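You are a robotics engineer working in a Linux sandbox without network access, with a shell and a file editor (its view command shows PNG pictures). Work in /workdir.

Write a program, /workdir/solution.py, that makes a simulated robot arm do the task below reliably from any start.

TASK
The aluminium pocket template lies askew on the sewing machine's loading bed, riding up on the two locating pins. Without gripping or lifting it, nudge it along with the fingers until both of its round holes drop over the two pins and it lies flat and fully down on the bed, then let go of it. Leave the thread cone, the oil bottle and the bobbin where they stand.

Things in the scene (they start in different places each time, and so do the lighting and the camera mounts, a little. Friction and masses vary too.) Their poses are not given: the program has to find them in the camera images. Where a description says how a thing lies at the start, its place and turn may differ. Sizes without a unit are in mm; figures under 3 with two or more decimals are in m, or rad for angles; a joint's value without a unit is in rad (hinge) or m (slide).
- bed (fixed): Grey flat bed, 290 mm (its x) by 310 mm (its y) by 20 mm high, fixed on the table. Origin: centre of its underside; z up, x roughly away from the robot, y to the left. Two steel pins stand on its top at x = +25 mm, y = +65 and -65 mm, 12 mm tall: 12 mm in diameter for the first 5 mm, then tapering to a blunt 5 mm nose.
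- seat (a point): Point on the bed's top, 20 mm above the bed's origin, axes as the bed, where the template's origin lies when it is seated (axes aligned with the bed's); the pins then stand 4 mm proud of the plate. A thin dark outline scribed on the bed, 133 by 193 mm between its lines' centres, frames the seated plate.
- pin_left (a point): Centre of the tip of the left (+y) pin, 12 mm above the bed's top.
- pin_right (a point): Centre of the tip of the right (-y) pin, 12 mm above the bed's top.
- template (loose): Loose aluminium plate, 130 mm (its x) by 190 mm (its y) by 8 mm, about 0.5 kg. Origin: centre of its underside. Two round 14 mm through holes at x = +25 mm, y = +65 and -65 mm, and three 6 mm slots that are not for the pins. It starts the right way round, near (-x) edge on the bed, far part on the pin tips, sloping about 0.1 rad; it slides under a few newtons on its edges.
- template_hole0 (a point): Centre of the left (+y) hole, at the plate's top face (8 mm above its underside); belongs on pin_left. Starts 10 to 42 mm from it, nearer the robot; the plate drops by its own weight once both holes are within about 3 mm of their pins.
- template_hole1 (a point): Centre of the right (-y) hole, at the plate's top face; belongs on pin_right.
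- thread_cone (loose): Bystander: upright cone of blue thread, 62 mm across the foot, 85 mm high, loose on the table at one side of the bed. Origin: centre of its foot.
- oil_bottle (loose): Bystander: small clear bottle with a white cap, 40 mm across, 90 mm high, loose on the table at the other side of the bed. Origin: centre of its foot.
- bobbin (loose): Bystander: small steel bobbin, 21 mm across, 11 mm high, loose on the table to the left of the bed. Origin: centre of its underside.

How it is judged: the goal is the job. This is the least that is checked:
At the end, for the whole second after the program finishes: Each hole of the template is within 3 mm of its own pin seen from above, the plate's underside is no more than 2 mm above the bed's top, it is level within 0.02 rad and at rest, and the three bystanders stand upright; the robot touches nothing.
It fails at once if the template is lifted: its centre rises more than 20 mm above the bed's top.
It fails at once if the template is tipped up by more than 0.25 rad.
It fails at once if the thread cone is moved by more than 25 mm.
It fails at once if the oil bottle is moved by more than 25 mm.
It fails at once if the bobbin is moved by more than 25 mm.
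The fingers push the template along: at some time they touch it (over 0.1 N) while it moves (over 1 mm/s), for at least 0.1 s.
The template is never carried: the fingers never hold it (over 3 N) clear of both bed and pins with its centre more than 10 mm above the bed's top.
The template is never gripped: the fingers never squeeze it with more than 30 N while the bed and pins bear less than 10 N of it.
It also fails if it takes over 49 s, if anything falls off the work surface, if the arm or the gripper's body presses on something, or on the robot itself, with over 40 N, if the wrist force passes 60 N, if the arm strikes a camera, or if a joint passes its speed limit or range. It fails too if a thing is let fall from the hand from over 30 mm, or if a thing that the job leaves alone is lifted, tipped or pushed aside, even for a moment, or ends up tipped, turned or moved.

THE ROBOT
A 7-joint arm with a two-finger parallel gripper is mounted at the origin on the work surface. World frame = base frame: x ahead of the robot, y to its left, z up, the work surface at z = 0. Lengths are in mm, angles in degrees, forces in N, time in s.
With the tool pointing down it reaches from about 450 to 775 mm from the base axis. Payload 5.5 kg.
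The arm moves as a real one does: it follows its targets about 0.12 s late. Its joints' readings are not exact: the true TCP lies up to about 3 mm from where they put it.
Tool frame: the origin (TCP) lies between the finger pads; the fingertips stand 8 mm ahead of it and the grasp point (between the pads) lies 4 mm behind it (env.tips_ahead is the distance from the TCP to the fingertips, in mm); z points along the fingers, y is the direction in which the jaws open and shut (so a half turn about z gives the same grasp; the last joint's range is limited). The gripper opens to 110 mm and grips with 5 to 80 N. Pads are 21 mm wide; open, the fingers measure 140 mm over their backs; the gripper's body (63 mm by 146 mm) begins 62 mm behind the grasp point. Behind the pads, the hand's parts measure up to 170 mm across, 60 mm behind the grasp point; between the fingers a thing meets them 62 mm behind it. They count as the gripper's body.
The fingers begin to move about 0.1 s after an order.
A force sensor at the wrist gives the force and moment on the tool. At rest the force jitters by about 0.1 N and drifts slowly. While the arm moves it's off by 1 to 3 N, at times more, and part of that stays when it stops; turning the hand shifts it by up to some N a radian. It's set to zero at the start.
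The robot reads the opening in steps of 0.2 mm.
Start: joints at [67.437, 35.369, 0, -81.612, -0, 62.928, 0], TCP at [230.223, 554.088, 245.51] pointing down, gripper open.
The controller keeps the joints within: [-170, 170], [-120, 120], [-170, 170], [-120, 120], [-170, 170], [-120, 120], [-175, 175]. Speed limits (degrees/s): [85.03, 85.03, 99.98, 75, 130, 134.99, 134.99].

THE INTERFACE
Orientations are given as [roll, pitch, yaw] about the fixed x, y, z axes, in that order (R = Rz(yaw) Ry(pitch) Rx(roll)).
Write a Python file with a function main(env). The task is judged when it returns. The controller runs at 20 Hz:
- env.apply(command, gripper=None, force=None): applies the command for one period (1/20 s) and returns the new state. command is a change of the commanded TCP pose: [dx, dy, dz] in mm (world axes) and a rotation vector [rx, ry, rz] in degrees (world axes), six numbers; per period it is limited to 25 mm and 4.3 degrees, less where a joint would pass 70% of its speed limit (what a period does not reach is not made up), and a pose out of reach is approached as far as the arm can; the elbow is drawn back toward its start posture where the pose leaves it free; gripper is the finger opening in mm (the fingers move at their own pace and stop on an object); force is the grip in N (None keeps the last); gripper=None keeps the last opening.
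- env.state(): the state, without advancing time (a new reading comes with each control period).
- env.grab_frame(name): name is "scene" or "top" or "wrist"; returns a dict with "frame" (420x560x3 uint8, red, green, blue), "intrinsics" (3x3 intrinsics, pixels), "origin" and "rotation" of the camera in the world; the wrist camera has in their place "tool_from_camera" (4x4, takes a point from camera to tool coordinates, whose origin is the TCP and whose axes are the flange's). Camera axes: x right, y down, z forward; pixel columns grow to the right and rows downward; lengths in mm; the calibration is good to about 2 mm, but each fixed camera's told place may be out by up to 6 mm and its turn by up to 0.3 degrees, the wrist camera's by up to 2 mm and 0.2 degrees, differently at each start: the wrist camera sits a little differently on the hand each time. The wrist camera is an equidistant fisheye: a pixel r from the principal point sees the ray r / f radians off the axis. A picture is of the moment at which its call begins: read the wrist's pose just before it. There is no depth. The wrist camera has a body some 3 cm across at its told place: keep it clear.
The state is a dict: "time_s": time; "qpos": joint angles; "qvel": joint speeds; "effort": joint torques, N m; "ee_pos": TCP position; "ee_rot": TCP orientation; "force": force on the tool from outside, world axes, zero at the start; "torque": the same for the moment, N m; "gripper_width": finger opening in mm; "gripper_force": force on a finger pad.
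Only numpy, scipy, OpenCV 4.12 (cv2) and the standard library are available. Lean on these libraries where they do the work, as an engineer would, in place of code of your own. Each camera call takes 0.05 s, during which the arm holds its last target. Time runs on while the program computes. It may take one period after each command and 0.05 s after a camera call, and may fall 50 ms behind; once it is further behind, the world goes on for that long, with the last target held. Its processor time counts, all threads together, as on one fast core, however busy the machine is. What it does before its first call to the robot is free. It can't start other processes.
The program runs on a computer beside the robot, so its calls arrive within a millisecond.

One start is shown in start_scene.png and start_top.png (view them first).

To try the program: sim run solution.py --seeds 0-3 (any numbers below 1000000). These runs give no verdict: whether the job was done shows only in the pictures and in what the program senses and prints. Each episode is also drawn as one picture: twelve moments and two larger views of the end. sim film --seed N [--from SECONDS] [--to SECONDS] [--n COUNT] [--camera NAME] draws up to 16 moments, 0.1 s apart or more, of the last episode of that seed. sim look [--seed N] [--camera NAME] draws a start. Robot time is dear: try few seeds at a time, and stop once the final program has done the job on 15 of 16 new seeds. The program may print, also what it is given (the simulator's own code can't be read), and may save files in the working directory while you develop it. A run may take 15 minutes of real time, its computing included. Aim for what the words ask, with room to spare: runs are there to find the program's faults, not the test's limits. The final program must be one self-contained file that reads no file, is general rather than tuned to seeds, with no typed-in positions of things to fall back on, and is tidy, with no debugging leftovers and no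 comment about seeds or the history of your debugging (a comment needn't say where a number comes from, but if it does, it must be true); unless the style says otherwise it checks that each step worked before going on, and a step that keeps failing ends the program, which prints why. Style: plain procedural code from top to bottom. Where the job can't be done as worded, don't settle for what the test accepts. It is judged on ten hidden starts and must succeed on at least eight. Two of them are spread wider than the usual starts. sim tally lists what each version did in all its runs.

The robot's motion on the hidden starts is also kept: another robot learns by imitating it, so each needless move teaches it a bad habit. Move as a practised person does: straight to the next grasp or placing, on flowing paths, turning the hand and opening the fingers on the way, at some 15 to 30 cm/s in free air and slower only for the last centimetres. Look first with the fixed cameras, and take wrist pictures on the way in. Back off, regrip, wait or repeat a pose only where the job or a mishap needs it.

View /workdir/start_scene.png

View /workdir/start_top.png

```bash
cd /workdir; ls -la; sim --help; sim run --help; sim look --help; sim film --help; nproc; python3 -c "import cv2,scipy,numpy;print(cv2.__version__,scipy.__version__,numpy.__version__)"
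```

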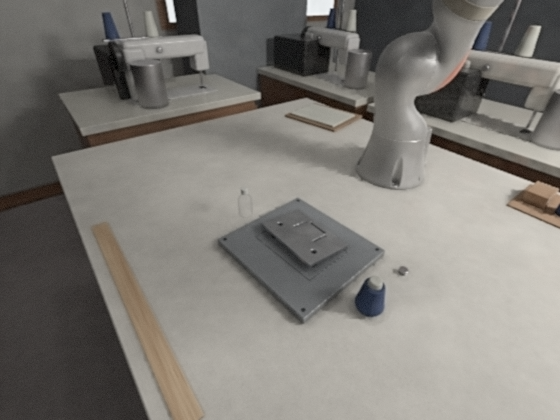

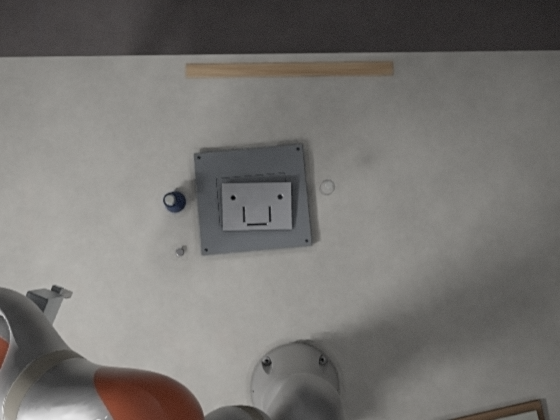

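```text
total 556
drwxr-xr-x  3 agent agent   4096 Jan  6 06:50 .
drwxr-xr-x 23 root  root    4096 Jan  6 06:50 ..
drwxr-xr-x  2 agent agent   4096 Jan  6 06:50 pics
-rw-r--r--  1 agent agent 292476 Jan  1  1970 start_scene.png
-rw-r--r--  1 agent agent 260888 Jan  1  1970 start_top.png
usage: sim [-h] {run,look,film,tally} ...

positional arguments:
  {run,look,film,tally}

options:
  -h, --help            show this help message and exit
usage: sim run [-h] [--seeds SEEDS] [--film] program

positional arguments:
  program

options:
  -h, --help     show this help message and exit
  --seeds SEEDS
  --film
usage: sim look [-h] [--seed SEED] [--camera CAMERA]

options:
  -h, --help       show this help message and exit
  --seed SEED
  --camera CAMERA
usage: sim film [-h] [--seed SEED] [--from START] [--to STOP] [--n N]
                [--camera CAMERA]

options:
  -h, --help       show this help message and exit
  --seed SEED
  --from START
  --to STOP
  --n N
  --camera CAMERA
4
4.12.0 1.16.1 2.3.5
```

```bash
cd /workdir; mkdir -p d; cat > p0.py <<'E'
import numpy as np, pickle, os, time
def main(env):
    s=env.state(); print(s, env.tips_ahead, [a for a in dir(env) if not a.startswith('_')])
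    fr={n:env.grab_frame(n) for n in ("top","scene","wrist")}
    for n,f in fr.items(): print(n,{k:v for k,v in f.items() if k!='frame'})
    pickle.dump((s,fr),open('d/p0_%d.pkl'%len(os.listdir('d')),'wb'))
E
sim run p0.py --seeds 0; for s in 1 2 3 4 5 6; do sim look --seed $s --camera top; done; sim look --seed 0 --camera wrist; ls pics d
```

```text
seed 0: ran (1.45 s)
  peaks (forces smoothed over 0.04 s; joint_speed as a share of its limit): {'wrist_N': 0.03, 'joint_speed': 0.0}
  printed:
    {'time_s': 0.0, 'qpos': array([ 6.74368379e+01,  3.53685308e+01,  5.67618460e-04, -8.16119768e+01,
           -6.16747701e-07,  6.29272235e+01,  5.58533538e-04]), 'qvel': array([-0.03031367,  0.00534717, -0.04279249,  0.02740485,  0.02617018,
            0.06760687,  0.01255741]), 'effort': array([-2.64080460e-02, -6.02302902e+01, -5.05359296e-01,  2.46722965e+01,
           -6.40464437e-01,  1.50428328e-02,  2.33772631e-02]), 'ee_pos': array([230.22285072, 554.0930467 , 245.51267046]), 'ee_rot': array([ 1.79999671e+02,  9.22689273e-02, -1.12563258e+02]), 'force': array([0., 0., 0.]), 'torque': array([-0.00292537, -0.00189223, -0.00440021]), 'gripper_force': 0.0, 'gripper_width': 110.594} 8.0 ['Unreachable', 'apply', 'grab_frame', 'state', 'tips_ahead']
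    top {'intrinsics': array([[492.07671912,   0.        , 282.42583422],
           [  0.        , 492.07671912, 211.95139729],
           [  0.        ,   0.        ,   1.        ]]), 'origin': array([ 358.47848046,   17.94781926, 1382.52305095]), 'rotation': array([-1.73836250e+02, -8.18595596e-02, -9.04206049e+01])}
    scene {'intrinsics': array([[305.39443323,   0.        , 284.22289779],
           [  0.        , 305.39443323, 205.54982562],
           [  0.        ,   0.        ,   1.        ]]), 'origin': array([906.16348492, 529.45114479, 571.74229373]), 'rotation': array([-128.89861883,   -0.47695361,  140.45115816])}
    wrist {'intrinsics': array([[325.1922621 ,   0.        , 280.74636261],
           [  0.        , 325.1922621 , 208.16378679],
           [  0.        ,   0.        ,   1.        ]]), 'tool_from_camera': array([[ 4.73846826e-04,  9.53461462e-01,  3.01514537e-01,
            -7.74261132e+01],
           [-9.99999729e-01,  2.81825024e-04,  6.80356575e-04,
            -1.55167668e+01],
           [ 5.63719433e-04, -3.01514778e-01,  9.53461337e-01,
            -1.28730391e+02],
           [ 0.00000000e+00,  0.00000000e+00,  0.00000000e+00,
             1.00000000e+00]])}
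1 run
picture: /workdir/pics/look_1.png
picture: /workdir/pics/look_2.png
picture: /workdir/pics/look_3.png
picture: /workdir/pics/look_4.png
picture: /workdir/pics/look_5.png
picture: /workdir/pics/look_6.png
picture: /workdir/pics/look_7.png
d:
p0_0.pkl

pics:
look_1.png
look_2.png
look_3.png
look_4.png
look_5.png
look_6.png
look_7.png
```

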